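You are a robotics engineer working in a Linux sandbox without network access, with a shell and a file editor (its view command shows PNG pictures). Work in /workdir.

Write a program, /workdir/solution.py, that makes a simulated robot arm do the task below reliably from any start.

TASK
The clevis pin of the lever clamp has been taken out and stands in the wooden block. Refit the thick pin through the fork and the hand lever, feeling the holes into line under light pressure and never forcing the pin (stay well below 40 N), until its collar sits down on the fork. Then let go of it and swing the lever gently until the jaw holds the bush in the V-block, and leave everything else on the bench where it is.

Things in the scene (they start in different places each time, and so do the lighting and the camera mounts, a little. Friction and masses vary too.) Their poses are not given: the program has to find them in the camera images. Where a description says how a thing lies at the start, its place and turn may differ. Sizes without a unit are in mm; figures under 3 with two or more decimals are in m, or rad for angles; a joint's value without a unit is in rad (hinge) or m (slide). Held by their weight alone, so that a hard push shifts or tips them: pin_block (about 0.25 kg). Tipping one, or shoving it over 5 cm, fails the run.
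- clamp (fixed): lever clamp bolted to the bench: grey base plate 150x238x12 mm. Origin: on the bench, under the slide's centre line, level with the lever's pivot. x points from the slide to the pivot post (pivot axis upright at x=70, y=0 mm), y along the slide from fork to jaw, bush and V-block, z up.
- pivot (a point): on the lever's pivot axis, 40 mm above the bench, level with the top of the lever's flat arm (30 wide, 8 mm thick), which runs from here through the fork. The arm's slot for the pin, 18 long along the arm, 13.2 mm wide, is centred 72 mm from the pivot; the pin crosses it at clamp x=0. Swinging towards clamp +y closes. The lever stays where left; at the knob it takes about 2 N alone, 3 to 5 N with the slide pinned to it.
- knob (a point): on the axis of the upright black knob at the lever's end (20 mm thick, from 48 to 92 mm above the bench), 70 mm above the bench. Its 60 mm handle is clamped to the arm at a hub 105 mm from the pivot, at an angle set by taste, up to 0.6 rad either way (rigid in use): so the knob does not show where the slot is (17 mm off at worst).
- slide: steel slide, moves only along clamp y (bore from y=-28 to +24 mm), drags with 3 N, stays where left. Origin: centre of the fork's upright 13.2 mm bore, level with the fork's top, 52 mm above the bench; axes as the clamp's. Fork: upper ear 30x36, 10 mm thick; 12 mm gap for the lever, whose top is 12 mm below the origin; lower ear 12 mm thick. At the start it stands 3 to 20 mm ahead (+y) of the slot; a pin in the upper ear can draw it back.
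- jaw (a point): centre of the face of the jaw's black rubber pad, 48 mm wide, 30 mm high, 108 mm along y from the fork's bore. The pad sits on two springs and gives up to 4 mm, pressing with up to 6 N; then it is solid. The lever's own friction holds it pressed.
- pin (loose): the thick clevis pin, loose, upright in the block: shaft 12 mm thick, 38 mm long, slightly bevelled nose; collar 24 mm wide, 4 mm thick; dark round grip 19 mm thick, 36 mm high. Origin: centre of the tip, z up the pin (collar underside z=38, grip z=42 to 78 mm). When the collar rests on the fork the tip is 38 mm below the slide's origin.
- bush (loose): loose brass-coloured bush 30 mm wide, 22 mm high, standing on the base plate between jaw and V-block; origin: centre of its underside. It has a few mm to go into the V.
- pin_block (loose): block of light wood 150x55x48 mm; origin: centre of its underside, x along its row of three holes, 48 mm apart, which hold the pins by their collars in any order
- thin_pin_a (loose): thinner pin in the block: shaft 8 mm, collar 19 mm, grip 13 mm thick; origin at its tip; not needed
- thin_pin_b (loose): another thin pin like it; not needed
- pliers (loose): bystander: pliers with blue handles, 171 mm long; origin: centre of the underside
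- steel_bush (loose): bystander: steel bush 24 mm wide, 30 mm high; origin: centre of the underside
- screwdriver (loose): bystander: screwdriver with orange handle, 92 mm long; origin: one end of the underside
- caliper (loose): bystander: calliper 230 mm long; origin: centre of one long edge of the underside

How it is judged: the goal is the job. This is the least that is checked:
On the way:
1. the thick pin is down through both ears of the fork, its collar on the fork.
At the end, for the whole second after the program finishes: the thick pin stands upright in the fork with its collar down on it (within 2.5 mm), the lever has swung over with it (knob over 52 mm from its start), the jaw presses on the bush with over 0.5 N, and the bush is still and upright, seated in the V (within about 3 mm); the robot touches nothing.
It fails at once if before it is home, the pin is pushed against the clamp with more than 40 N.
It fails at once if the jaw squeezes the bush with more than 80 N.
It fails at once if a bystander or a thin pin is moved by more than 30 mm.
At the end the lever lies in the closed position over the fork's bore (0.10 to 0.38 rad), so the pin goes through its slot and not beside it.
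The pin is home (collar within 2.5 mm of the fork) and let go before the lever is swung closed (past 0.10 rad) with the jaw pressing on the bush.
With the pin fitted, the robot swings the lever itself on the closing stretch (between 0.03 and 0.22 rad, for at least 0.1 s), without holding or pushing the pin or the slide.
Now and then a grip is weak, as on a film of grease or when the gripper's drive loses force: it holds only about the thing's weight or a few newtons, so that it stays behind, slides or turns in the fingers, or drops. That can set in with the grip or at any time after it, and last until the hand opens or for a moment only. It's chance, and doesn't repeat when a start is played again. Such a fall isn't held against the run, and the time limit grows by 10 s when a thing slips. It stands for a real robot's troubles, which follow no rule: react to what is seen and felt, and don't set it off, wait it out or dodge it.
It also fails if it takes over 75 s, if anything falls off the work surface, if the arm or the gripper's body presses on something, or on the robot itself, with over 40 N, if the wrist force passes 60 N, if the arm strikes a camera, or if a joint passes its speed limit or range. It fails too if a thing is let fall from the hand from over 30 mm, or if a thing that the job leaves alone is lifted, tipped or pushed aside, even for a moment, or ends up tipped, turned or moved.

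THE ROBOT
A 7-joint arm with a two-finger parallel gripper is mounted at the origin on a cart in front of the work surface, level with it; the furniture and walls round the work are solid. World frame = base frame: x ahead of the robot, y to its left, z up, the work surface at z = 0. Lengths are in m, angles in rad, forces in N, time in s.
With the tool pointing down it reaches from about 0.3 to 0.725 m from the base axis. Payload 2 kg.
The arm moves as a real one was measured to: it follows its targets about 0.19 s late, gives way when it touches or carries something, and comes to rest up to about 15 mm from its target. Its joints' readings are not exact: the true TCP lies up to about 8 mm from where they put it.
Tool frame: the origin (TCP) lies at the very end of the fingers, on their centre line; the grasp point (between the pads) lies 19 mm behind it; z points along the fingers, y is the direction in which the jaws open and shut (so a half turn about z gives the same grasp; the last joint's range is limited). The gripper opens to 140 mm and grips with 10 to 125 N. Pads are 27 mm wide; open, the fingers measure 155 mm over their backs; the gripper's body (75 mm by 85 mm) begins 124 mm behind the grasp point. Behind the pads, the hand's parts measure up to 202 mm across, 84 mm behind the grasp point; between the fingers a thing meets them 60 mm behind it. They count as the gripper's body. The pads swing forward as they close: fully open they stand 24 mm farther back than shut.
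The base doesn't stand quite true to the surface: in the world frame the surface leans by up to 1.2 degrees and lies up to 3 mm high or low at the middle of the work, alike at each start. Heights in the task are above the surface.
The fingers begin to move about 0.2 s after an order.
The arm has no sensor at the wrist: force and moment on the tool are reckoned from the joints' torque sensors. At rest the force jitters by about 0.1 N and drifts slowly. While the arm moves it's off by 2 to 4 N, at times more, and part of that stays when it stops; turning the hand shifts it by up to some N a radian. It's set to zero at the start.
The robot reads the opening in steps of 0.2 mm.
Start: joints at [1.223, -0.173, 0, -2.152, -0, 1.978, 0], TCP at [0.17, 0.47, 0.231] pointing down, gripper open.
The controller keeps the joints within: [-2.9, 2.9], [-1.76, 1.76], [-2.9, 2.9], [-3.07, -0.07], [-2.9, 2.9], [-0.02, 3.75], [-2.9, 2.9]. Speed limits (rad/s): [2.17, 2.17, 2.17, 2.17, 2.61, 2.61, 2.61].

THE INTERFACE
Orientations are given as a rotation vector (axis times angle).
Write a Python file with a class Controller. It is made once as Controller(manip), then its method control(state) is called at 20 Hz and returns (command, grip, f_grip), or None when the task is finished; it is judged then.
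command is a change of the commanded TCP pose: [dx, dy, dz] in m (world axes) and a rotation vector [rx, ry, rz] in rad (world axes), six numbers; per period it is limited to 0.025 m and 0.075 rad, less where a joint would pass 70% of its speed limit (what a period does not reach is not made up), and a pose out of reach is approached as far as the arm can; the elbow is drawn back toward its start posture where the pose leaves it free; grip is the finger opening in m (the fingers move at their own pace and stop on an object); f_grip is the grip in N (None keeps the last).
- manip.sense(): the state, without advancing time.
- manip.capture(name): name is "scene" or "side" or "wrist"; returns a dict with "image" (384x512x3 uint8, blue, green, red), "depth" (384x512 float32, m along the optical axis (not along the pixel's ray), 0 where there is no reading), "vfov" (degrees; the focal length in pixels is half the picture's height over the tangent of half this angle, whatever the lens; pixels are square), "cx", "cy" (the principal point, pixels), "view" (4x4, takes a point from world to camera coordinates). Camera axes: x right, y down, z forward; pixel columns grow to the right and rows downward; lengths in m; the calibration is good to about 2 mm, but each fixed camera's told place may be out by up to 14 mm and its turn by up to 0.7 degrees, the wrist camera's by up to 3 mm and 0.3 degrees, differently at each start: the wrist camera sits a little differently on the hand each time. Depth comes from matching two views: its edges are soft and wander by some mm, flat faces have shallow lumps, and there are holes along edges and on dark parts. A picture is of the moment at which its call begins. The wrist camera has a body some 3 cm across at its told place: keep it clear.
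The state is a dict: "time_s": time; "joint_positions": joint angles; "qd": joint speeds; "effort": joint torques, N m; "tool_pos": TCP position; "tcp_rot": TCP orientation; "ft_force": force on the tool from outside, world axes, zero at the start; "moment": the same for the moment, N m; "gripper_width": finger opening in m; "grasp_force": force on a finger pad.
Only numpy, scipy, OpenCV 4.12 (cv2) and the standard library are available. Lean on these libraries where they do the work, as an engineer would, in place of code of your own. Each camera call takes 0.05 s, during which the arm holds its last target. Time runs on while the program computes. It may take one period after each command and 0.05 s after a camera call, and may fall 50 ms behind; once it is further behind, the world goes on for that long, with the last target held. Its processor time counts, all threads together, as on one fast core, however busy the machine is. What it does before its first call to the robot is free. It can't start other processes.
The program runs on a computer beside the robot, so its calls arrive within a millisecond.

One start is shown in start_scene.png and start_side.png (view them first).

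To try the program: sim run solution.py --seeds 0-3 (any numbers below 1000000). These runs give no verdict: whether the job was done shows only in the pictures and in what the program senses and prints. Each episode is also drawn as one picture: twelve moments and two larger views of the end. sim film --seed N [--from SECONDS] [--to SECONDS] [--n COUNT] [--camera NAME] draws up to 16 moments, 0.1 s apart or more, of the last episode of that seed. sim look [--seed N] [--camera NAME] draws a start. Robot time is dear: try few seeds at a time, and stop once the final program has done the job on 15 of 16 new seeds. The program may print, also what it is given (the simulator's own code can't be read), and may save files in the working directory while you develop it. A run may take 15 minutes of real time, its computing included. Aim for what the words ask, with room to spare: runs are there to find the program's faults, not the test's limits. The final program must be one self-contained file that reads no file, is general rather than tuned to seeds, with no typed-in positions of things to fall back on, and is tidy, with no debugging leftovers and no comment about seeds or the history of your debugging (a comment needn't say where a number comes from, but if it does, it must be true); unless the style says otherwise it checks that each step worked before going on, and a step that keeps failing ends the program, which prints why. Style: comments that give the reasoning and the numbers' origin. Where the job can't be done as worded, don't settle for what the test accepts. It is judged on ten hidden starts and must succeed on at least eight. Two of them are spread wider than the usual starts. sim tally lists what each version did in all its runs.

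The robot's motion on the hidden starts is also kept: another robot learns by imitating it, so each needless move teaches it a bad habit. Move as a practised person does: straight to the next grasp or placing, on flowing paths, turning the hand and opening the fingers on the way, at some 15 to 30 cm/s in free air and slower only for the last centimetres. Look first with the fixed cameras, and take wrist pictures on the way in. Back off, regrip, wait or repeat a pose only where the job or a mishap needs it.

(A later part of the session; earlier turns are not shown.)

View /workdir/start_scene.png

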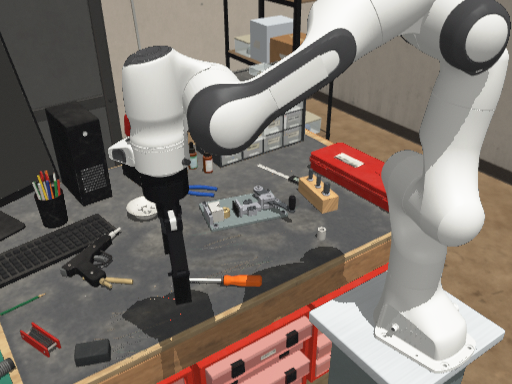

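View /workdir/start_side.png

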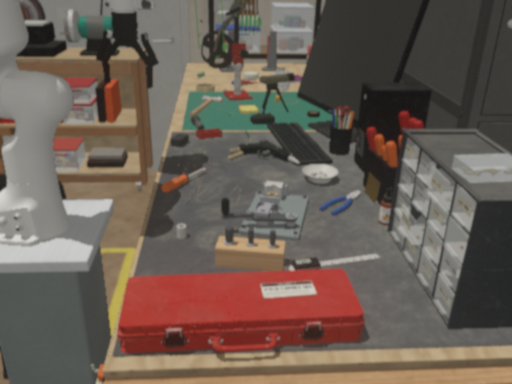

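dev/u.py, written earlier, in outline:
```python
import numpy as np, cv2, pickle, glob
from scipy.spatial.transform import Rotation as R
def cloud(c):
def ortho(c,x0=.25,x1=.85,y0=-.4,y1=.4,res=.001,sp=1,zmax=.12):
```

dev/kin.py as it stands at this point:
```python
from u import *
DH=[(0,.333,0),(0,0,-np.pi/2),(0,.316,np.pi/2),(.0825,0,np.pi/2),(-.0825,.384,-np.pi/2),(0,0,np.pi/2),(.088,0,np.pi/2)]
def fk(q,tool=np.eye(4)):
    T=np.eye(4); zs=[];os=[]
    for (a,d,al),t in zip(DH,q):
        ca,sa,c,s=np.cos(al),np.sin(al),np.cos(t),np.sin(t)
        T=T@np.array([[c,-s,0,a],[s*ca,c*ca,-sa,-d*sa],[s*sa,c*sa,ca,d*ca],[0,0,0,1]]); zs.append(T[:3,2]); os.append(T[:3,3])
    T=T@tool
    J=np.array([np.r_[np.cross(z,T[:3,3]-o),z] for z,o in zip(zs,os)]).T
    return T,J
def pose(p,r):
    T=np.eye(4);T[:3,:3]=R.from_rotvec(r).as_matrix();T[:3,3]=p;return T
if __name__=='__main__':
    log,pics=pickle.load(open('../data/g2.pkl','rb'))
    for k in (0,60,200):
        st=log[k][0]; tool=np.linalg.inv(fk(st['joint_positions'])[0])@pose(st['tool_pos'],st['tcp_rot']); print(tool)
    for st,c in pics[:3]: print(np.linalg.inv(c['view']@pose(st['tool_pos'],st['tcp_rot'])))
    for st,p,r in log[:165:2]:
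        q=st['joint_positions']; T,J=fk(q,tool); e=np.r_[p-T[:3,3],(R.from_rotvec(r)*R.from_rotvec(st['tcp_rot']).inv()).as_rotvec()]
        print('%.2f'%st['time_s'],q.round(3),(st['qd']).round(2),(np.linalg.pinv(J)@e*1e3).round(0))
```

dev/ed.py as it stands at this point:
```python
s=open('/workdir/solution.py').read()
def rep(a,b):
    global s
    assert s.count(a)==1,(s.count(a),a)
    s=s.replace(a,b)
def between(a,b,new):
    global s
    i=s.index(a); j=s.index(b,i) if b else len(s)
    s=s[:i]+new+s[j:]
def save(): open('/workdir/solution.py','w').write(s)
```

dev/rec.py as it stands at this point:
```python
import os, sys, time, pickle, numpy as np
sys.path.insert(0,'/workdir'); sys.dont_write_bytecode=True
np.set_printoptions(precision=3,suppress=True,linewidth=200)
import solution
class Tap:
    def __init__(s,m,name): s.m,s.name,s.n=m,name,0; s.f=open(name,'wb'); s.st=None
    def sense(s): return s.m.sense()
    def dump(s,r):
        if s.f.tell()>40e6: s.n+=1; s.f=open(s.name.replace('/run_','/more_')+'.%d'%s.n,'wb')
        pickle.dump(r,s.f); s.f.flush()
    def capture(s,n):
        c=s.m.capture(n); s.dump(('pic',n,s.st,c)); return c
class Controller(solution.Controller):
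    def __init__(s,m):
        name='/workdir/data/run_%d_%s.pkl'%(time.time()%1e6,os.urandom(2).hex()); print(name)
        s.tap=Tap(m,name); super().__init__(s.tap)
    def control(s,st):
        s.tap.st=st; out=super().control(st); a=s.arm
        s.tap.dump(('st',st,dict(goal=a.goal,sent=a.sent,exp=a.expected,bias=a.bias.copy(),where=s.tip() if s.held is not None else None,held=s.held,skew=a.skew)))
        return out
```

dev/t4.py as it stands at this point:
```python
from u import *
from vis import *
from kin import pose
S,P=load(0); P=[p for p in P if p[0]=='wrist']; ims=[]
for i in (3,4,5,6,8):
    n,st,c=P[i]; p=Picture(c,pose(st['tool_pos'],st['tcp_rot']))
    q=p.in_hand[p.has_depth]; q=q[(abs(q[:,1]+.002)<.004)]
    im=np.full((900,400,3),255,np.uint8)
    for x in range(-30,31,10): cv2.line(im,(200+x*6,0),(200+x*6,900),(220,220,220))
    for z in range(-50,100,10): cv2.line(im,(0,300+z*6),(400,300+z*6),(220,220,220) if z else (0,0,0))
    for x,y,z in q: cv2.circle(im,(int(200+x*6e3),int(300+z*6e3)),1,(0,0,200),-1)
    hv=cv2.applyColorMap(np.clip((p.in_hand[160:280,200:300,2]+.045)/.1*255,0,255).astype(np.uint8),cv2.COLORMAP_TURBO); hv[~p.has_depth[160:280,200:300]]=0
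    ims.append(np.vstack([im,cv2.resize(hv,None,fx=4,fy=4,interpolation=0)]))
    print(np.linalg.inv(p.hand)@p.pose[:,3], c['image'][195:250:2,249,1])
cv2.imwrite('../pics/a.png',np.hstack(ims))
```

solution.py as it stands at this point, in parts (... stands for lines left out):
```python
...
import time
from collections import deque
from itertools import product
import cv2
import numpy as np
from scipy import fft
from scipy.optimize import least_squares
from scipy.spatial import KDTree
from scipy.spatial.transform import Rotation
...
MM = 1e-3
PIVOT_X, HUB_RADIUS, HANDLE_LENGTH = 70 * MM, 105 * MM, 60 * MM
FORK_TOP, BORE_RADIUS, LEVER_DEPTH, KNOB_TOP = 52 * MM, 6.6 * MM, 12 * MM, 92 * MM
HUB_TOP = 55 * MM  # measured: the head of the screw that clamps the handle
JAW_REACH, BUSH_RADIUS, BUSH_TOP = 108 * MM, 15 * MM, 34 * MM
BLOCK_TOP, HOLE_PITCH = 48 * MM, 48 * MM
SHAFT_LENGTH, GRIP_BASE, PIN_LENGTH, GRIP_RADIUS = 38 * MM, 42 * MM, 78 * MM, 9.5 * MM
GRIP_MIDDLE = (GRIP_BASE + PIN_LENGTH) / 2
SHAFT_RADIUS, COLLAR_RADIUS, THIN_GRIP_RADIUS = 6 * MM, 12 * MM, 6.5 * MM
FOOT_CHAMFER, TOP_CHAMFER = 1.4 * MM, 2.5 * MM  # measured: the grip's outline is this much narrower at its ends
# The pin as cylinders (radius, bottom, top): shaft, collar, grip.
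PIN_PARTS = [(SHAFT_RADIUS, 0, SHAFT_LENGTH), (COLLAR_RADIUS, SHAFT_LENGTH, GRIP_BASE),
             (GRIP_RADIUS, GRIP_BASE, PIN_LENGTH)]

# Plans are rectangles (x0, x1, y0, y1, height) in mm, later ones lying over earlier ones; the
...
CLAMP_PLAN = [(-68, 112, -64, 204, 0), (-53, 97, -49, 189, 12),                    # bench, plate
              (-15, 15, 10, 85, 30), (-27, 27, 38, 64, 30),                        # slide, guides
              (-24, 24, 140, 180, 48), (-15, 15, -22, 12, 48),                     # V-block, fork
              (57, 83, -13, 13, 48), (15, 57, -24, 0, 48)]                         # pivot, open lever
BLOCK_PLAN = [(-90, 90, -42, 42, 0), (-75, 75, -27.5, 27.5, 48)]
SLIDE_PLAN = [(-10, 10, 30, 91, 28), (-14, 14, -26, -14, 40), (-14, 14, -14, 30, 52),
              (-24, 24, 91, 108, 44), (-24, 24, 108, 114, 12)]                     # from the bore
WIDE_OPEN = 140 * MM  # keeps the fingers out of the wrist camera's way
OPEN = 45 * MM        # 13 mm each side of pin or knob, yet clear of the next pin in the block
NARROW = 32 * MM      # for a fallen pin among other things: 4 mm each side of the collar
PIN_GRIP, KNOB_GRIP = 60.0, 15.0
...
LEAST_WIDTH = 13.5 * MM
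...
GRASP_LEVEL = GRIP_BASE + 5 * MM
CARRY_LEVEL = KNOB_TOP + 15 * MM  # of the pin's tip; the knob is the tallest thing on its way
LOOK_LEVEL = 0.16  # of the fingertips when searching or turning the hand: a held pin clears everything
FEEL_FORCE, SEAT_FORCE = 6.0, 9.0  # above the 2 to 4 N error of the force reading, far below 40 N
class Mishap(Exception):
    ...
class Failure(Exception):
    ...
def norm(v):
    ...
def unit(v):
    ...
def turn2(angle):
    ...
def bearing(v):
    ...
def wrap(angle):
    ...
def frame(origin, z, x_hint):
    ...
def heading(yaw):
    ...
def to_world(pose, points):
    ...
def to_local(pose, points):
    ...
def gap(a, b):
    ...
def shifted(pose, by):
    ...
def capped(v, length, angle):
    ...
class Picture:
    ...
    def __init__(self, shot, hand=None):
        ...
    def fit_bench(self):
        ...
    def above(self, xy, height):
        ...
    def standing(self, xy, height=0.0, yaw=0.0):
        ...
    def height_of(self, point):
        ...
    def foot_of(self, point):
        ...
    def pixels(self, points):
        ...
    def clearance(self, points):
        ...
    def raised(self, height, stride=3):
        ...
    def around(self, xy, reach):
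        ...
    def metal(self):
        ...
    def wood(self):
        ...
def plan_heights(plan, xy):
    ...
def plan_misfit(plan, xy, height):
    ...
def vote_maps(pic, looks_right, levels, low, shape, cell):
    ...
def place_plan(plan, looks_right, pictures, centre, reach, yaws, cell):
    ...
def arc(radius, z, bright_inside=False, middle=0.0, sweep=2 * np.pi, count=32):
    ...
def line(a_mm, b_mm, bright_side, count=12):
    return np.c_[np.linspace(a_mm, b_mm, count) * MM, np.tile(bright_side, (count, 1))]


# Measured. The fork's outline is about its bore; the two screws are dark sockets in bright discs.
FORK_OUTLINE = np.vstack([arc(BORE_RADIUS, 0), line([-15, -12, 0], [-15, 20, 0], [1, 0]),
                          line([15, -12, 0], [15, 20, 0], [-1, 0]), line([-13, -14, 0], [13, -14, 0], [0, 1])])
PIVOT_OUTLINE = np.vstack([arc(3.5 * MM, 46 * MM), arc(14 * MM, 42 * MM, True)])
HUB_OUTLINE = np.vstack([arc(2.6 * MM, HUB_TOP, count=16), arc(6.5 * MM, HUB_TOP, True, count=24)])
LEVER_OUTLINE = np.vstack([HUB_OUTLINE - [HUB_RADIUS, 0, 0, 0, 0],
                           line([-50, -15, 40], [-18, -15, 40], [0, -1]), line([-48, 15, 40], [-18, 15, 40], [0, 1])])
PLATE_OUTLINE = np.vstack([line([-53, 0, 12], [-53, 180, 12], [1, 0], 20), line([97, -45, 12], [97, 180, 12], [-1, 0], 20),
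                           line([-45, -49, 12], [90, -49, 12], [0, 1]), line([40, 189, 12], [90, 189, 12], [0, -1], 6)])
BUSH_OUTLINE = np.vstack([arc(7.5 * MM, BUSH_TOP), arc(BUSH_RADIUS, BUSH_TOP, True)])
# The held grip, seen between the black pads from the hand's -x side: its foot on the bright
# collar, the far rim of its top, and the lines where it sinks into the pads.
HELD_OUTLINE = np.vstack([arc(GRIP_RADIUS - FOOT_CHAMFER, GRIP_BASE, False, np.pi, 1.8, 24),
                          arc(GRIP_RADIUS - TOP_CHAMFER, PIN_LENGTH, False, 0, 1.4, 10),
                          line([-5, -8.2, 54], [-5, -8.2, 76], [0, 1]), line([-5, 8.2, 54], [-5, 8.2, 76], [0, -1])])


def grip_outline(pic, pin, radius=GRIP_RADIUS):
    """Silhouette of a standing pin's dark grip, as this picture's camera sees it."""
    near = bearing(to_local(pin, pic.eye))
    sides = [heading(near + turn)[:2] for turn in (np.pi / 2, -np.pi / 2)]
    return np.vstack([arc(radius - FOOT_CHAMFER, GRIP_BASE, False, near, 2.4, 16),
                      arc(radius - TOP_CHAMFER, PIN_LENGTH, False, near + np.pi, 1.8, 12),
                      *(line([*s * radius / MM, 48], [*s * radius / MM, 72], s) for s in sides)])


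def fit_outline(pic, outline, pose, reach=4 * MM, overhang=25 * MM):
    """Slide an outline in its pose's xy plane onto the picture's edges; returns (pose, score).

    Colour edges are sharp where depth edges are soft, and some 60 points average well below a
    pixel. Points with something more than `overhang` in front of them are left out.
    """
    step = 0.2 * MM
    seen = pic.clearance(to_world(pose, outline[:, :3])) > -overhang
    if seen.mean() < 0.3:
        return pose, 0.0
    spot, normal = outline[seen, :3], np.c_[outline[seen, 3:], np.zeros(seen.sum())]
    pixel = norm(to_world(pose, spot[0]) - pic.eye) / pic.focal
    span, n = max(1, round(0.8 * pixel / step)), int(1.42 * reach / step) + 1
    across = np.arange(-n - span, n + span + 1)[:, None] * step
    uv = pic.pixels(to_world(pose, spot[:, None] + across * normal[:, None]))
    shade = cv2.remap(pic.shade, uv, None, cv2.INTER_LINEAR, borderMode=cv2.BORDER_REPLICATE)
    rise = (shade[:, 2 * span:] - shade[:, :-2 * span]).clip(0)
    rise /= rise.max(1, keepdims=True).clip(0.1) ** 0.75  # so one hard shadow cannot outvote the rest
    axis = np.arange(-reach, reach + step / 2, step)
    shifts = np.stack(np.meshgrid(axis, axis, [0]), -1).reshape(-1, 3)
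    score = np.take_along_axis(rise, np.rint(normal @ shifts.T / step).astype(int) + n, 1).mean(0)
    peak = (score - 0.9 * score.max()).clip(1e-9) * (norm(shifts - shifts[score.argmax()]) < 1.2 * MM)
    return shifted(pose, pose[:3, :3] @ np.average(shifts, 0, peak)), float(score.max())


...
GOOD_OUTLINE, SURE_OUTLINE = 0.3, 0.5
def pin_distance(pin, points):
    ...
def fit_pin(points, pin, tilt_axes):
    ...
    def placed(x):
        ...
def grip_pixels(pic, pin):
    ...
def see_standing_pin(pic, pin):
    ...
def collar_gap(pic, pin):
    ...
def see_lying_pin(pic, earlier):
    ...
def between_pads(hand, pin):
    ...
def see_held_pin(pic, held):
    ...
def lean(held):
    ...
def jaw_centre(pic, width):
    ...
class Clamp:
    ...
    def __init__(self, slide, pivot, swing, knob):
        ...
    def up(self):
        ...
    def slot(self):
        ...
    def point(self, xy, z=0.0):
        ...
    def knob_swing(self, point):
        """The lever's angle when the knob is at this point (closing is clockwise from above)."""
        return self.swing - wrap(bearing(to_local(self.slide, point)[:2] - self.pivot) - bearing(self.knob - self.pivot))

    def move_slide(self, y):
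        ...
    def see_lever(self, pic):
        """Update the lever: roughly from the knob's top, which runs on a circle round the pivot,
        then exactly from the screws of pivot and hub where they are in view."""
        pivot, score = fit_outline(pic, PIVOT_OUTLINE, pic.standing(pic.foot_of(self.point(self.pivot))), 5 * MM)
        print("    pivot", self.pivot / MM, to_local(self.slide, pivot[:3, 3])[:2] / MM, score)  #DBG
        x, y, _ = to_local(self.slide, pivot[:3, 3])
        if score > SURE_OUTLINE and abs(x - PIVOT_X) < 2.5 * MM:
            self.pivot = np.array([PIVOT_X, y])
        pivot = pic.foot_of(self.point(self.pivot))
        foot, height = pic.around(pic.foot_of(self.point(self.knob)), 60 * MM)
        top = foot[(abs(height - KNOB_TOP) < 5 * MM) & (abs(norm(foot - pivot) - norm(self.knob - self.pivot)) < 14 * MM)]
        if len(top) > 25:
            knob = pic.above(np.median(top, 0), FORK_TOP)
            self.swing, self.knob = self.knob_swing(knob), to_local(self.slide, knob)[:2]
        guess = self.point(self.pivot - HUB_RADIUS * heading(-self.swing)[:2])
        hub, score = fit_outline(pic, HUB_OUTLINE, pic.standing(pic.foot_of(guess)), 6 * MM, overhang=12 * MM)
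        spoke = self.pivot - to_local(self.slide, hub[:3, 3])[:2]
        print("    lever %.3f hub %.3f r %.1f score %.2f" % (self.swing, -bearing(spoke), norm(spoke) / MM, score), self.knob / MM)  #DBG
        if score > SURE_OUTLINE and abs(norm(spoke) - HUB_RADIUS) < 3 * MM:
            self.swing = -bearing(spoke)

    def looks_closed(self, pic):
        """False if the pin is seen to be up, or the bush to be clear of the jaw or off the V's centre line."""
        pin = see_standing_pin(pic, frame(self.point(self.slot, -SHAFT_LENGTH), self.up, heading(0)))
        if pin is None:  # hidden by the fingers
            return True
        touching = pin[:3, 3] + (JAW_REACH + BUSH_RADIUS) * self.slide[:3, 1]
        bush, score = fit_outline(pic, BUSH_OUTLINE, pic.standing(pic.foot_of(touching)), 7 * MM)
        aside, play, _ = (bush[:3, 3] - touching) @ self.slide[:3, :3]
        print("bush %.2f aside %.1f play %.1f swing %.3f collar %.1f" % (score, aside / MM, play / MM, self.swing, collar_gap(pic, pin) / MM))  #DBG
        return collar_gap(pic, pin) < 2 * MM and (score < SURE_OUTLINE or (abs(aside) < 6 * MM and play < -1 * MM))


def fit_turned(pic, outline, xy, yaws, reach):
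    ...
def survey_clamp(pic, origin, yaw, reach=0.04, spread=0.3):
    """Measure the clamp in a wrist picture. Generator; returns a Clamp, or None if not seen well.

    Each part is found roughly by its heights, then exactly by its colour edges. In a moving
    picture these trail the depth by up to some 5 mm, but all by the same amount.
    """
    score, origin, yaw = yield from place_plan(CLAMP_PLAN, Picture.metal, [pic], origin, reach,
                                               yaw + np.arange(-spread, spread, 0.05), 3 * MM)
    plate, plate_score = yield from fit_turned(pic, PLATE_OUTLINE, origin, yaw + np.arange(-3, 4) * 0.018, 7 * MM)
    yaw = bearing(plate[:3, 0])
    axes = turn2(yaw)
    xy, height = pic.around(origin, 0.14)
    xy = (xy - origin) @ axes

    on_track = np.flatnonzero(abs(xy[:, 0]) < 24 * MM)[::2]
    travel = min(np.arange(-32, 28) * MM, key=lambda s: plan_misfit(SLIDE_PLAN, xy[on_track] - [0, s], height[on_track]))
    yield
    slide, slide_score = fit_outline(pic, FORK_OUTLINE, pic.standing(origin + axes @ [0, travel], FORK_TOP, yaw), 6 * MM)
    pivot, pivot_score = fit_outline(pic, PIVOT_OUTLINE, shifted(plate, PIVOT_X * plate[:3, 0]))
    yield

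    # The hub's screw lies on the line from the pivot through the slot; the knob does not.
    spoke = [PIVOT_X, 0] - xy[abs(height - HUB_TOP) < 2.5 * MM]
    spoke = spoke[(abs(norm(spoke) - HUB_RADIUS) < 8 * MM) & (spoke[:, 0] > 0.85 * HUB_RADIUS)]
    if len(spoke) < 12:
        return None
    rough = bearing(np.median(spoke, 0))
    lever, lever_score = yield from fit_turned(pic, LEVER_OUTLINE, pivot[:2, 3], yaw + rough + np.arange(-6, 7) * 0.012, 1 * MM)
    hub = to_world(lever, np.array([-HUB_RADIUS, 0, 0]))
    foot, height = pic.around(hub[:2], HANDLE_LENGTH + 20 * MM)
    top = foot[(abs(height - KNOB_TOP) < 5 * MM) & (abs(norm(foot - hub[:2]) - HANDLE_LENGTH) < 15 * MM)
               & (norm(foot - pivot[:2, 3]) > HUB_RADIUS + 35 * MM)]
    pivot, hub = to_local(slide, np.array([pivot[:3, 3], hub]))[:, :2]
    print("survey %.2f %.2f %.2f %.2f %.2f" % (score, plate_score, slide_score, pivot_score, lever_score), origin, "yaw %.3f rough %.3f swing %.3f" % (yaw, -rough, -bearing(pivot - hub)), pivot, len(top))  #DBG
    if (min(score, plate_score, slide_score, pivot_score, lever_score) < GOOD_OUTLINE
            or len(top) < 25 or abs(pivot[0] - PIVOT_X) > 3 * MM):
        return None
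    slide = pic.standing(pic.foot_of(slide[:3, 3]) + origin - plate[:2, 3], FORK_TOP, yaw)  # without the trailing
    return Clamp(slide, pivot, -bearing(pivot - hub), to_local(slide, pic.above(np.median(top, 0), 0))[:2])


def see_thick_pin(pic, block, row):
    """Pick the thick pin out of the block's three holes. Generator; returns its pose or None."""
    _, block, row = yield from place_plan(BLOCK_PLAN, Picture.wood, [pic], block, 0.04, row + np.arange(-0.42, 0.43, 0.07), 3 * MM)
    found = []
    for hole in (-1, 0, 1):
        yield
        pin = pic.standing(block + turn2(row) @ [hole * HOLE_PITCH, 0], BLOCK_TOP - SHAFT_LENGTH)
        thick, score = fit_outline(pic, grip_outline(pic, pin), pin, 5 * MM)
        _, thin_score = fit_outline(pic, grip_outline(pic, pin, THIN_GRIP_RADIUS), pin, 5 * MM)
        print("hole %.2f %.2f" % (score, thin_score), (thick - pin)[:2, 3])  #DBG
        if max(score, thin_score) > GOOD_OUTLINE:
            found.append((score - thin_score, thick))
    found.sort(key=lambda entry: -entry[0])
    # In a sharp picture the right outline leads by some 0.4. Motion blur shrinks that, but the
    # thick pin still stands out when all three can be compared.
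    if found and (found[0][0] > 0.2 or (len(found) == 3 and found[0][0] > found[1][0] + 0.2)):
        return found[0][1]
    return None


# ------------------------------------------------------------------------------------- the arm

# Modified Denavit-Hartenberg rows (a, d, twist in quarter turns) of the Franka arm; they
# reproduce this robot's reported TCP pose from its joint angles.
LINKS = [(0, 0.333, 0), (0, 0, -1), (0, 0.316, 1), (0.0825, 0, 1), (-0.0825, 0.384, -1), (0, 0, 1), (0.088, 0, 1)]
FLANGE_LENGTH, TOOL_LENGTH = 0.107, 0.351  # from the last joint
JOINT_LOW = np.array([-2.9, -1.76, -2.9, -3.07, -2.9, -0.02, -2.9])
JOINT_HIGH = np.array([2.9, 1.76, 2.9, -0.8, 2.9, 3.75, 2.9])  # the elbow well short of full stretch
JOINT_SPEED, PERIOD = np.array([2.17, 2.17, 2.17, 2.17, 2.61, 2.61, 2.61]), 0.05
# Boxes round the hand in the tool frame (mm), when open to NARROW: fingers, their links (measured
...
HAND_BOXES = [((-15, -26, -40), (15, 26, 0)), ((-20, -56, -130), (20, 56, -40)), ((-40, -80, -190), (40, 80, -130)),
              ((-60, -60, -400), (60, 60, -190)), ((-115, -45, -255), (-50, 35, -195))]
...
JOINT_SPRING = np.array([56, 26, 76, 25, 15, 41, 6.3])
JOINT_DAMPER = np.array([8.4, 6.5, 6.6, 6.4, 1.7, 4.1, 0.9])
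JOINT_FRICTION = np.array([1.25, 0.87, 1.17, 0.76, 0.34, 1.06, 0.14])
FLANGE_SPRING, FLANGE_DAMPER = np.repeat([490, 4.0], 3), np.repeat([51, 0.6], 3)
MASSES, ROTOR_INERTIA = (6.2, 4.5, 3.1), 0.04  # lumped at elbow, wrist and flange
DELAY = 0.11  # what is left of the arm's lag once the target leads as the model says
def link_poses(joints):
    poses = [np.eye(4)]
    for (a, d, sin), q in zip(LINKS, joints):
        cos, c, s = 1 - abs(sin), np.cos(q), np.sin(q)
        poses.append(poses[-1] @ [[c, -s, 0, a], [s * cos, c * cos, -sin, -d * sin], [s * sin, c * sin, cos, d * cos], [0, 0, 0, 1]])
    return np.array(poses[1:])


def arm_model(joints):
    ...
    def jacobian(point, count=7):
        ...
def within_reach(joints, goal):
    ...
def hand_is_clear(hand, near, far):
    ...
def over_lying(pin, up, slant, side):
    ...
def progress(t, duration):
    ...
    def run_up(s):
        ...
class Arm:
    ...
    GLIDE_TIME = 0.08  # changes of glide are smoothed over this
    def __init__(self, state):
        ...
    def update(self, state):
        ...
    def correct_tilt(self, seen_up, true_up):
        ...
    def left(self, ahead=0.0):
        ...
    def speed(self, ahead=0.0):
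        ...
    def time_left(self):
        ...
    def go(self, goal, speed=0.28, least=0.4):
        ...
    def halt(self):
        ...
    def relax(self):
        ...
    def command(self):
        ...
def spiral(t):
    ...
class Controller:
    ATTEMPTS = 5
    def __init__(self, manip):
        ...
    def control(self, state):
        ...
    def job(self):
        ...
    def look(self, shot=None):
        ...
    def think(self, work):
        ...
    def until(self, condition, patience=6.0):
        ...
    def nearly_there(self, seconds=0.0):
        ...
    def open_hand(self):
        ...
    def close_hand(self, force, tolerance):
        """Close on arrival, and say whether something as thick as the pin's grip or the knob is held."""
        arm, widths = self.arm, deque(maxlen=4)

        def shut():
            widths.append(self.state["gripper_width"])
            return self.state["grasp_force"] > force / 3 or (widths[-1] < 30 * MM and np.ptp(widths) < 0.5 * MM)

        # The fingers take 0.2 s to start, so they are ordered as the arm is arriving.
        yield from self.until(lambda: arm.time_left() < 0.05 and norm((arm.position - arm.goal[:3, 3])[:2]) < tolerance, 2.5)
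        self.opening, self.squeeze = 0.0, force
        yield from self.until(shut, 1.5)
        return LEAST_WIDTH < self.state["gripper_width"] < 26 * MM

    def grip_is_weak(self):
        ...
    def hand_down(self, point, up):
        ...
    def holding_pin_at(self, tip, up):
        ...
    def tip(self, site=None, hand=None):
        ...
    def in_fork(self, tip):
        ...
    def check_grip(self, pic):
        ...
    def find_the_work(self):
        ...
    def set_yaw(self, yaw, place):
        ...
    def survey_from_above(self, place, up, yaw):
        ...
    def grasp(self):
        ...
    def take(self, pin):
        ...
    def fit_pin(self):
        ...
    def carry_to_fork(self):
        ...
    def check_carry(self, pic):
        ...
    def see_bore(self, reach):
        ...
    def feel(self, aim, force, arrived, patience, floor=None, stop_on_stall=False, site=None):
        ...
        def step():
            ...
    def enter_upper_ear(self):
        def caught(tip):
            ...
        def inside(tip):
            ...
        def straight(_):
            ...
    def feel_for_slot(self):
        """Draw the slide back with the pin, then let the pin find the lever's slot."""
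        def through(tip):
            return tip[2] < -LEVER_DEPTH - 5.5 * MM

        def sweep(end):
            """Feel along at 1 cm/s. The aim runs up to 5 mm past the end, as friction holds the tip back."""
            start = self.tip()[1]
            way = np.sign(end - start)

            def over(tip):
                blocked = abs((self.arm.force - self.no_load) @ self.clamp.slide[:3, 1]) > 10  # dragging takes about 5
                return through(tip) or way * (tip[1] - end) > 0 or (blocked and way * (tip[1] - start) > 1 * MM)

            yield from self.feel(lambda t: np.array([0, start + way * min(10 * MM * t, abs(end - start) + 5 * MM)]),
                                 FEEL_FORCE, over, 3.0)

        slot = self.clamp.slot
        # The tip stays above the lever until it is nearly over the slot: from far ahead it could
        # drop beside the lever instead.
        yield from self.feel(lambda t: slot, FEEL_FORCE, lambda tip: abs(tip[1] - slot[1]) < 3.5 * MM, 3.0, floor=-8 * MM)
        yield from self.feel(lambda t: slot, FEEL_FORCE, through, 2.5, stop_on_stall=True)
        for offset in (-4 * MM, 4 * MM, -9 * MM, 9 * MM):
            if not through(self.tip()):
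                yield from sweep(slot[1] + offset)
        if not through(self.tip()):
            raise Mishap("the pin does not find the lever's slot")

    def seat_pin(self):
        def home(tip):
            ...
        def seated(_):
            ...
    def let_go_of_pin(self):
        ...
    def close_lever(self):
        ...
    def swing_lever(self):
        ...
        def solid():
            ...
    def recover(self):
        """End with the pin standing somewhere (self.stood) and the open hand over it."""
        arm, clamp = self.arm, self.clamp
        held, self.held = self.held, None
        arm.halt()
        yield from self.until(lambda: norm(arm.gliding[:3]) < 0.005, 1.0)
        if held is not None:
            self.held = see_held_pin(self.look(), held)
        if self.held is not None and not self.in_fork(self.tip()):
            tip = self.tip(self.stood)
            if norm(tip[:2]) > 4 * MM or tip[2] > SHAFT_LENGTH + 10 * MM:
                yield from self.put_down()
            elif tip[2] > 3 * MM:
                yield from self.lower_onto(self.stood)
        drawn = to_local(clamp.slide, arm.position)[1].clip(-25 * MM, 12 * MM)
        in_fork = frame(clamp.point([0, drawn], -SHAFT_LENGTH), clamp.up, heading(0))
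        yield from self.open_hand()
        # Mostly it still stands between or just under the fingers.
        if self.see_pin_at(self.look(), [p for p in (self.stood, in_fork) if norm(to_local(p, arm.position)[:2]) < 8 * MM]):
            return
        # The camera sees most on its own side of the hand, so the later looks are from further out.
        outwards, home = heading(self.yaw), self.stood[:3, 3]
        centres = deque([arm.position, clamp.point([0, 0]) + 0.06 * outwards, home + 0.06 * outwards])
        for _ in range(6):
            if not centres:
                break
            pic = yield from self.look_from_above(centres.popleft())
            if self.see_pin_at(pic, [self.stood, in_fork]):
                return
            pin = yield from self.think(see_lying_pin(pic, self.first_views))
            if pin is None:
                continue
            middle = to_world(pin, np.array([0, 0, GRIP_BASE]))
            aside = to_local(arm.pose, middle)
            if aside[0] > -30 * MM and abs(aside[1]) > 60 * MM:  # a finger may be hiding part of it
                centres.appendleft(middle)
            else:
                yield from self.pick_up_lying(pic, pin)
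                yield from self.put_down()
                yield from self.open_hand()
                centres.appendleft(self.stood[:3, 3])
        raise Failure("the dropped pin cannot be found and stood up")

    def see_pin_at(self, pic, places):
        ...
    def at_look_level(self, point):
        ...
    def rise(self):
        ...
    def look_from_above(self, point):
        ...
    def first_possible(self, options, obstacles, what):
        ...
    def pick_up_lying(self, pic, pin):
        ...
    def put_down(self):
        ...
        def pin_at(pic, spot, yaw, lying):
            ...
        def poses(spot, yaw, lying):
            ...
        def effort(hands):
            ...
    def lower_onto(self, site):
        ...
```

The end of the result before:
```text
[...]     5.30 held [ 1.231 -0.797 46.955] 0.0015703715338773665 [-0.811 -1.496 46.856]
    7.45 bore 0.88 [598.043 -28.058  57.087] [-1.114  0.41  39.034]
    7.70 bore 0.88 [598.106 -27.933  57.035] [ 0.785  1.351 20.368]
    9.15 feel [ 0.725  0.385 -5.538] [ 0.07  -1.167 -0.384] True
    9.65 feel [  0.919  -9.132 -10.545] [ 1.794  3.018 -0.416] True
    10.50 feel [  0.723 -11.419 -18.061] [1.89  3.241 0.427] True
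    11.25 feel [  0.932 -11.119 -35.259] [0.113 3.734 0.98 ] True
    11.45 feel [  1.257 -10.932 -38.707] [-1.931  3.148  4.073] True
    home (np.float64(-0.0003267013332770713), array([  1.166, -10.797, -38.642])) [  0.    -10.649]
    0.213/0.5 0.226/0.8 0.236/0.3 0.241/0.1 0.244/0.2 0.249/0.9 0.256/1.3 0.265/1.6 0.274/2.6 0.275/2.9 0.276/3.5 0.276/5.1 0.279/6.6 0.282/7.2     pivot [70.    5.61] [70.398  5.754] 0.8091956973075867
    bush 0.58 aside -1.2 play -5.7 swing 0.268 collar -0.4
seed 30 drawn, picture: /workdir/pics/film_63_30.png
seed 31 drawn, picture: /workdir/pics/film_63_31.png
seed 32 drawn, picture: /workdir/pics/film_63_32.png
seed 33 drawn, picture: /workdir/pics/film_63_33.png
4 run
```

```bash
cd /workdir/dev; cat > t23.py <<'E'
from u import *
import sys,io,contextlib; sys.path.insert(0,'..')
from solution import *
from kin import pose
np.set_printoptions(precision=2)
def run(g):
    try:
        while True: next(g)
    except StopIteration as e: return e.value
for f in sorted(glob.glob('../data/run*'))[4:]:
  S,P=load(f); fx=[Picture(p[2]) for p in P[:2]]
  _,b,r=run(place_plan(BLOCK_PLAN, Picture.wood, fx, np.array([.51,0]),np.array([.22,.45]), np.arange(-np.pi/2, np.pi/2, 0.13), 8 * MM))
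  true=[s['tool_pos'][:2] for s,a in S if a.get('held') is not None][0]
  for n,st,c in P[3:5]:
    if st['gripper_width']<.13 or norm(st['tool_pos'][:2]-b)>.12: continue
    pic=Picture(c,pose(st['tool_pos'],st['tcp_rot']))
    _, block, row = run(place_plan(BLOCK_PLAN, Picture.wood, [pic], b, 0.04, r + np.arange(-0.42, 0.43, 0.07), 3 * MM))
    o=[]
    for hole in(-1,0,1):
        xy=block+turn2(row)@[hole*HOLE_PITCH,0]; foot,h=pic.around(xy,.02); m=h>.060
        top=pic.above(xy,.08); v=pic.eye-top; d=to_local(pic.camera,top)[2]; cs=unit(v)@pic.up
        share=m.sum()*(d/pic.focal)**2*(d/norm(v))/(np.pi*.0095**2*cs+.019*.028*np.sqrt(1-cs*cs))
        t=foot[h>.084]
        o.append((norm(xy-true)<.02,share,(np.median(t,0)-true)*1e3 if len(t) else None))
    print(f[-8:-4],'thick %.2f'%[x[1] for x in o if x[0]][0],[x[2] for x in o if x[0]][0],'thin',np.array([x[1] for x in o if not x[0]]))
E
OMP_NUM_THREADS=1 python t23.py
```

```text
3582 thick 0.85 [-2.04 -0.82] thin [0.47 0.49]
c100 thick 0.82 [-4.52  0.33] thin [0.45 0.52]
f735 thick 0.91 [-3.16 -2.45] thin [0.51 0.04]
4a23 thick 0.87 [-2.51  1.47] thin [0.48 0.47]
a516 thick 0.83 [-3.59 -2.26] thin [0.51 0.49]
fcd5 thick 0.87 [-4.03 -1.  ] thin [0.45 0.  ]
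fd1a thick 0.92 [-2.63 -3.07] thin [0.5  0.53]
02a8 thick 0.85 [-3.23  1.38] thin [0.4  0.28]
edfa thick 0.85 [-2.66  0.28] thin [0.45 0.47]
fc39 thick 0.87 [-1.46 -2.25] thin [0.48 0.47]
ffc9 thick 0.80 [-3.13  1.09] thin [0.5  0.48]
0a8d thick 0.88 [-2.    1.07] thin [0.48 0.48]
2d1f thick 0.86 [-2.36 -2.45] thin [0.48 0.47]
6038 thick 0.85 [-2.89  0.23] thin [0.5  0.46]
93fd thick 0.84 [-3.02  0.8 ] thin [0.52 0.48]
555f thick 0.84 [-2.26 -0.65] thin [0.48 0.49]
6a94 thick 0.86 [-2.91  0.58] thin [0.49 0.48]
a77b thick 0.80 [-3.45 -1.74] thin [0.46 0.45]
a828 thick 0.90 [-2.56 -0.09] thin [0.48 0.43]
7dd3 thick 0.92 [-2.56 -1.07] thin [0.48 0.48]
83d7 thick 0.91 [-2.59 -0.19] thin [0.47 0.45]
5f23 thick 0.85 [-2.01  0.97] thin [0.47 0.45]
fd29 thick 0.79 [-2.21 -1.44] thin [0.48 0.22]
5601 thick 0.90 [-2.73 -0.17] thin [0.48 0.46]
5abf thick 0.74 [-2.04 -0.97] thin [0.47 0.21]
6801 thick 0.80 [-2.91 -0.08] thin [0.45 0.46]
8096 thick 0.85 [-2.83  0.53] thin [0.48 0.47]
ba25 thick 0.85 [-2.55 -4.02] thin [0.5  0.49]
ecc0 thick 0.80 [-2.27 -1.23] thin [0.43 0.23]
cd20 thick 0.84 [-3.16  1.28] thin [0.47 0.5 ]
3286 thick 0.17 [-6.36  4.39] thin [0.47 0.49]
3286 thick 0.88 [-4.55 -3.37] thin [0.46 0.51]
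5715 thick 0.85 [-2.26 -0.61] thin [0.48 0.54]
6b7d thick 0.80 [-2.24 -1.25] thin [0.43 0.23]
c1f3 thick 0.20 None thin [0.47 0.53]
c1f3 thick 0.87 [-4.64 -2.99] thin [0.45 0.46]
dbca thick 0.83 [-2.46 -1.58] thin [0.46 0.48]
dbca thick 0.85 [-3.01 -2.04] thin [0.44 0.49]
13e7 thick 0.82 [-4.09 -2.95] thin [0.47 0.45]
13e7 thick 0.84 [-4.55 -2.82] thin [0.47 0.48]
3fce thick 0.91 [-2.94  2.59] thin [0.47 0.46]
6315 thick 0.86 [-2.52 -1.16] thin [0.46 0.46]
6315 thick 0.85 [-3.47 -1.95] thin [0.46 0.47]
ea2d thick 0.89 [-3.12  1.38] thin [0.49 0.51]
```

```bash
cd /workdir/dev; cat > e.py <<'E'
from ed import *
between('''def see_thick_pin''','''# ------------------------------------------------------------------------------------- the arm''','''def see_thick_pin(pic, block, row):
    """Pick the thick pin out of the block's three holes. Generator; returns its pose or None.

    Its bulk in the depth picture tells it, as depth does not blur with motion.
    """
    yaws = row + np.arange(-0.42, 0.43, 0.07)
    _, block, row = yield from place_plan(BLOCK_PLAN, Picture.wood, [pic], block, 0.04, yaws, 3 * MM)
    # Measured: the thick grip fills 0.75 to 0.9 of its ideal silhouette, a thin one at most 0.55.
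    best, fullest = None, 0.65
    for hole in (-1, 0, 1):
        xy = block + turn2(row) @ [hole * HOLE_PITCH, 0]
        foot, height = pic.around(xy, 20 * MM)
        upper = foot[height > BLOCK_TOP + 12 * MM]  # the grip's top 28 mm
        sight = to_local(pic.camera, pic.above(xy, BLOCK_TOP + 30 * MM))
        steep = unit(pic.eye - to_world(pic.camera, sight)) @ pic.up
        silhouette = np.pi * GRIP_RADIUS ** 2 * steep + 2 * GRIP_RADIUS * 28 * MM * np.sqrt(1 - steep ** 2)
        filled = len(upper) * (sight[2] / pic.focal) ** 2 * unit(sight)[2] / silhouette
        print("hole %.2f" % filled)  #DBG
        if filled > fullest:
            middle = np.median(upper, 0) - 4 * MM * unit(pic.eye[:2] - xy)  # only its near side is seen
            best, fullest = pic.standing(middle, BLOCK_TOP - SHAFT_LENGTH), filled
    return best


''')
rep("SHAFT_RADIUS, COLLAR_RADIUS, THIN_GRIP_RADIUS = 6 * MM, 12 * MM, 6.5 * MM","SHAFT_RADIUS, COLLAR_RADIUS = 6 * MM, 12 * MM")
between("def grip_outline","def fit_outline",'''def grip_outline(pic, pin):
    """Silhouette of a standing pin's dark grip, as this picture's camera sees it."""
    near = bearing(to_local(pin, pic.eye))
    sides = [heading(near + turn)[:2] for turn in (np.pi / 2, -np.pi / 2)]
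    return np.vstack([arc(GRIP_RADIUS - FOOT_CHAMFER, GRIP_BASE, False, near, 2.4, 16),
                      arc(GRIP_RADIUS - TOP_CHAMFER, PIN_LENGTH, False, near + np.pi, 1.8, 12),
                      *(line([*s * GRIP_RADIUS / MM, 48], [*s * GRIP_RADIUS / MM, 72], s) for s in sides)])


''')
rep('''"""False if the pin is seen to be up, or the bush to be clear of the jaw or off the V's centre line."""''','''"""False if the pin is seen to be up, or the jaw's pad not to be pressed in by the bush."""''')
rep('''        aside, play, _ = (bush[:3, 3] - touching) @ self.slide[:3, :3]
''','''        play = (bush[:3, 3] - touching) @ self.slide[:3, 1]
''')
rep('''"bush %.2f aside %.1f play %.1f swing %.3f collar %.1f" % (score, aside / MM, play''','''"bush %.2f play %.1f swing %.3f collar %.1f" % (score, play''')
rep("(score < SURE_OUTLINE or (abs(aside) < 6 * MM and play < -1 * MM))","(score < SURE_OUTLINE or play < -1 * MM)")
between("PLATE_OUTLINE =","BUSH_OUTLINE =",'''PLATE_OUTLINE = np.vstack([line([-53, 0, 12], [-53, 180, 12], [1, 0], 20),
                           line([97, -45, 12], [97, 180, 12], [-1, 0], 20),
                           line([-45, -49, 12], [90, -49, 12], [0, 1]), line([40, 189, 12], [90, 189, 12], [0, -1], 6)])
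''')
rep('''        return self.swing - wrap(bearing(to_local(self.slide, point)[:2] - self.pivot) - bearing(self.knob - self.pivot))''',
'''        spoke = to_local(self.slide, point)[:2] - self.pivot
        return self.swing - wrap(bearing(spoke) - bearing(self.knob - self.pivot))''')
rep('''        top = foot[(abs(height - KNOB_TOP) < 5 * MM) & (abs(norm(foot - pivot) - norm(self.knob - self.pivot)) < 14 * MM)]''',
'''        on_circle = abs(norm(foot - pivot) - norm(self.knob - self.pivot)) < 14 * MM
        top = foot[on_circle & (abs(height - KNOB_TOP) < 5 * MM)]''')
between('''    on_track = np.flatnonzero''','''    pivot, pivot_score =''','''    track = np.flatnonzero(abs(xy[:, 0]) < 24 * MM)[::2]
    travel = min(np.arange(-32, 28) * MM, key=lambda s: plan_misfit(SLIDE_PLAN, xy[track] - [0, s], height[track]))
    yield
    slide = pic.standing(origin + axes @ [0, travel], FORK_TOP, yaw)
    slide, slide_score = fit_outline(pic, FORK_OUTLINE, slide, 6 * MM)
''')
rep('''    lever, lever_score = yield from fit_turned(pic, LEVER_OUTLINE, pivot[:2, 3], yaw + rough + np.arange(-6, 7) * 0.012, 1 * MM)''',
'''    yaws = yaw + rough + np.arange(-6, 7) * 0.012
    lever, lever_score = yield from fit_turned(pic, LEVER_OUTLINE, pivot[:2, 3], yaws, 1 * MM)''')
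rep('''        poses.append(poses[-1] @ [[c, -s, 0, a], [s * cos, c * cos, -sin, -d * sin], [s * sin, c * sin, cos, d * cos], [0, 0, 0, 1]])''',
'''        poses.append(poses[-1] @ [[c, -s, 0, a], [s * cos, c * cos, -sin, -d * sin],
                                  [s * sin, c * sin, cos, d * cos], [0, 0, 0, 1]])''')
rep('''        yield from self.until(lambda: arm.time_left() < 0.05 and norm((arm.position - arm.goal[:3, 3])[:2]) < tolerance, 2.5)''',
'''        yield from self.until(lambda: arm.time_left() < 0.05 and norm(gap(arm.goal, arm.pose)[:2]) < tolerance, 2.5)''')
rep('''        yield from self.feel(lambda t: slot, FEEL_FORCE, lambda tip: abs(tip[1] - slot[1]) < 3.5 * MM, 3.0, floor=-8 * MM)''',
'''        yield from self.feel(lambda t: slot, FEEL_FORCE, lambda tip: abs(tip[1] - slot[1]) < 3.5 * MM, 3.0,
                             floor=-8 * MM)''')
rep('''        if self.see_pin_at(self.look(), [p for p in (self.stood, in_fork) if norm(to_local(p, arm.position)[:2]) < 8 * MM]):''',
'''        below = [place for place in (self.stood, in_fork) if norm(to_local(place, arm.position)[:2]) < 8 * MM]
        if self.see_pin_at(self.look(), below):''')
save()
E
python e.py; cat > path.py <<'E'
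from u import *
import sys
im=np.full((900,1400,3),255,np.uint8)
for j,k in enumerate(sys.argv[1:]):
    S,P=load(k); p=np.array([s['tool_pos'] for s,a in S]); t=np.array([s['time_s'] for s,a in S]); w=np.array([s['gripper_width'] for s,a in S])
    col=[(255,0,0),(0,150,0),(0,0,255),(0,0,0)][j]
    cv2.polylines(im,[np.int32(np.c_[520-p[:,1]*1000,750-p[:,0]*1000])],False,col); cv2.polylines(im,[np.int32(np.c_[520-p[:,1]*1000,880-p[:,2]*1000])],False,col)
    v=np.linalg.norm(np.diff(p,axis=0),axis=1)/np.diff(t)
    cv2.polylines(im,[np.int32(np.c_[820+t[1:]*30,200+220*j-v*500])],False,col); cv2.line(im,(820,200+220*j),(1400,200+220*j),(200,200,200)); cv2.line(im,(820,50+220*j),(1400,50+220*j),(200,200,200))
cv2.imwrite('../pics/a.png',im)
E
cd ..; sim run dev/rec.py --seeds 26,32,34,35 | grep -v '^        ' | tee o1; cd dev; python path.py $(grep -o '_....\.pkl' ../o1 | cut -c2-5)
```

View /workdir/pics/a.png

```text
seed 26: ran (20.8 s)
  peaks (forces smoothed over 0.04 s; joint_speed as a share of its limit): {'wrist_N': 12.13, 'joint_speed': 0.38}
  printed:
    /workdir/data/run_230315_801a.pkl
    coarse 0.49970946 [0.578 0.071] 0.14620645102419985 0.75278866 [ 0.574 -0.206] -0.01185741560142184
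    survey 1.11 0.43 0.50 0.47 0.51 [0.587 0.051] yaw 0.125 rough -0.288 swing -0.230 [0.071 0.003] 248
    clamp [0.587 0.046 0.057] [ 0.    -0.013] [-0.091 -0.037] [ 0.023  0.007 -0.   ]
    hole 0.46
    hole 0.49
    hole 0.18
    hole 0.46
    hole 0.49
    hole 0.86
    pin [ 0.628 -0.215  0.015] 0.009714164399532026 [-0.     0.001  0.   ]
    5.50 held [ 0.335 -0.077 44.805] 0.0013761098081373293 [-0.85  -0.619 45.455]
    7.80 bore 0.63 [587.118  43.595  57.47 ] [-1.102  0.183 38.652]
    8.05 bore 0.71 [587.198  43.631  57.45 ] [ 0.682  2.107 20.939]
    9.35 feel [ 0.493  0.092 -5.637] [-0.261  0.305  0.738] True
    9.85 feel [  0.166 -12.897  -9.036] [ 1.485  4.596 -1.078] True
    10.55 feel [  0.966 -15.808 -12.5  ] [-1.232  1.765  6.478] False
    11.10 MOVED [-0.787 -0.092 44.821] 0.02953563246874266
    12.15 feel [ -0.204 -18.262 -12.353] [-1.705  9.213  5.416] True
    13.50 feel [ -0.768 -15.132 -18.212] [ 2.337 -1.968  1.783] True
    14.40 feel [ -0.437 -15.299 -35.958] [ 1.199  4.137 -0.349] True
    14.65 feel [  0.002 -15.294 -38.259] [-1.356  2.633  4.112] True
    home (np.float64(-2.2601602392854914e-05), array([  1.472, -15.071, -38.115])) [  0.    -12.543]
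    0.209/-0.1 0.224/-0.0 0.235/0.8 0.242/1.0 0.246/0.8 0.251/1.2 0.257/1.2 0.267/1.1 0.277/1.2 0.288/1.2 0.294/2.0 0.295/2.9 0.295/3.6 0.297/4.4 0.300/4.8 0.303/5.8 0.304/7.5     pivot [70.    6.64] [69.878  3.551] 0.8100608587265015
    bush 0.57 play -3.9 swing 0.274 collar -0.1
seed 32: ran (17.25 s)
  peaks (forces smoothed over 0.04 s; joint_speed as a share of its limit): {'wrist_N': 12.31, 'joint_speed': 0.33}
  printed:
    /workdir/data/run_230314_5f2d.pkl
    coarse 0.5617198 [0.549 0.03 ] -0.15159265358979554 0.8091453 [ 0.42  -0.088] 0.2443449596946718
    survey 1.08 0.52 0.56 0.41 0.41 [0.566 0.016] yaw -0.132 rough -0.210 swing -0.179 [0.069 0.006] 202
    clamp [0.567 0.011 0.059] [ 0.    -0.007] [-0.097 -0.006] [ 0.018  0.011 -0.   ]
    hole 0.49
    hole 0.47
    hole 0.88
    pin [ 0.475 -0.092  0.018] 0.009790815984409722 [ 0.     0.001 -0.   ]
    4.85 held [ 0.02  -0.389 46.44 ] 0.0022670925277309575 [-1.113 -1.047 46.38 ]
    6.65 bore 0.64 [563.328  12.62   59.167] [-0.527 -0.857 35.86 ]
    7.00 bore 0.74 [563.385  12.938  59.119] [ 2.695 -0.735 14.362]
    8.30 feel [ 0.843 -0.161 -6.198] [0.462 0.371 0.887] True
    8.75 feel [ 1.13 -7.22 -9.57] [ 4.222  2.379 -0.341] True
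    9.65 feel [  1.165  -7.765 -12.996] [2.067 1.765 5.29 ] False
    10.45 feel [  1.055 -11.55  -17.578] [4.483 5.274 2.153] True
    11.35 feel [  1.12  -10.349 -35.945] [3.35  1.939 3.027] True
    11.45 feel [  1.517 -10.176 -38.612] [1.353 2.236 4.605] True
    home (np.float64(-0.00031558993850726996), array([  1.683,  -9.803, -38.659])) [ 0.    -9.324]
    0.201/2.0 0.214/2.2 0.226/2.1 0.235/1.8 0.240/1.4 0.245/0.8 0.251/1.5 0.257/3.1 0.258/3.8 0.258/4.7 0.259/6.0 0.262/7.1     pivot [70.     6.593] [70.042  6.674] 0.0
    bush 0.45 play -3.1 swing 0.247 collar -0.6
seed 34: ran (18.77 s, 0.07 s of it while the program computed)
  peaks (forces smoothed over 0.04 s; joint_speed as a share of its limit): {'wrist_N': 10.04, 'joint_speed': 0.35}
  printed:
    /workdir/data/run_230316_9cfc.pkl
    coarse 0.5112337 [0.521 0.105] 0.0214518423226258 1.588422 [ 0.51 -0.07] -0.19544672261681184
    survey 1.09 0.52 0.88 0.89 0.77 [0.523 0.089] yaw 0.059 rough -0.221 swing -0.214 [0.07  0.007] 209
    clamp [0.524 0.082 0.058] [ 0.    -0.008] [-0.082 -0.05 ] [ 0.012  0.012 -0.   ]
    hole 0.49
    hole 0.86
    hole 0.35
    pin [ 0.506 -0.081  0.016] 0.009671954658370053 [-0.  0.  0.]
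    5.03 held [ 0.796  0.124 46.385] 0.002015033578461771 [-0.684 -0.507 46.656]
    6.92 bore 0.80 [523.081  83.474  58.012] [ 0.318 -1.278 38.656]
    7.28 bore 0.73 [523.2    83.69   57.975] [ 1.51  -2.28  15.922]
    8.57 feel [ 0.7    0.148 -6.822] [ 1.473  0.234 -0.053] True
    9.07 feel [ 0.801 -4.926 -9.288] [ 0.96   2.678 -0.552] True
    9.78 feel [  0.996  -5.14  -12.721] [1.394 1.92  4.935] False
    11.22 feel [  0.9   -13.134 -16.133] [0.217 9.124 6.188] True
    11.88 feel [  0.069 -14.177 -17.579] [2.354 2.474 2.454] True
    12.68 feel [  0.525 -14.193 -35.936] [2.576 4.418 0.954] True
    12.88 feel [  0.847 -14.134 -38.62 ] [-0.349  5.541  4.033] True
    home (np.float64(-0.00017281989793502955), array([  1.209, -13.068, -38.529])) [  0.    -13.103]
    0.201/-0.6 0.213/-0.2 0.223/0.6 0.230/1.2 0.236/2.4 0.242/2.6 0.249/2.3 0.256/2.8 0.265/3.8 0.270/5.6 0.272/6.6 0.272/7.5     pivot [70.     8.291] [70.515  5.542] 0.8867387771606445
    bush 0.50 play -5.5 swing 0.270 collar -0.2
seed 35: ran (16.66 s, 0.16 s of it while the program computed)
  peaks (forces smoothed over 0.04 s; joint_speed as a share of its limit): {'wrist_N': 13.24, 'joint_speed': 0.32}
  printed:
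    /workdir/data/run_230318_8040.pkl
    coarse 0.4938391 [0.541 0.022] -0.1515926535897956 0.5627409 [ 0.518 -0.142] -0.3379707458464104
    survey 1.06 0.52 0.71 0.90 0.69 [0.555 0.028] yaw -0.182 rough -0.207 swing -0.222 [0.07  0.006] 165
    clamp [0.555 0.022 0.056] [ 0.   -0.01] [-0.094  0.   ] [ 0.016  0.009 -0.   ]
    hole 0.47
    hole 0.87
    hole 0.44
    pin [ 0.532 -0.144  0.014] 0.009832374320899492 [ 0.001  0.002 -0.   ]
    5.00 held [ 0.692 -1.247 46.243] -0.0007353483554165345 [-0.356 -1.161 46.336]
    6.90 bore 0.65 [552.885  22.787  55.94 ] [-0.041  0.327 37.155]
    7.15 bore 0.73 [552.969  23.103  55.876] [ 2.488  0.237 21.11 ]
    8.35 feel [ 0.665  0.412 -6.508] [-3.837  1.795 -1.559] True
    8.85 feel [ 1.08  -7.057 -9.969] [ 0.424  3.71  -0.453] True
    9.80 feel [  0.956  -8.494 -17.508] [0.318 1.4   2.034] True
    10.70 feel [  1.211  -8.201 -35.764] [-1.615  2.763  0.571] True
    10.80 feel [  1.564  -8.125 -38.724] [-3.316  2.504  4.199] True
    home (np.float64(-0.00019036671379492331), array([  1.774,  -8.066, -38.588])) [ 0.    -8.554]
    0.206/0.6 0.218/1.3 0.228/1.6 0.235/2.1 0.240/2.3 0.247/1.9 0.253/2.9 0.256/4.0 0.256/4.9 0.257/5.2 0.260/6.1 0.262/7.3     pivot [70.     6.985] [70.03   7.108] 0.0
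    bush 0.47 play -3.3 swing 0.244 collar -0.5
seed 26 drawn, picture: /workdir/pics/film_67_26.png
seed 32 drawn, picture: /workdir/pics/film_67_32.png
seed 34 drawn, picture: /workdir/pics/film_67_34.png
seed 35 drawn, picture: /workdir/pics/film_67_35.png
4 run
```

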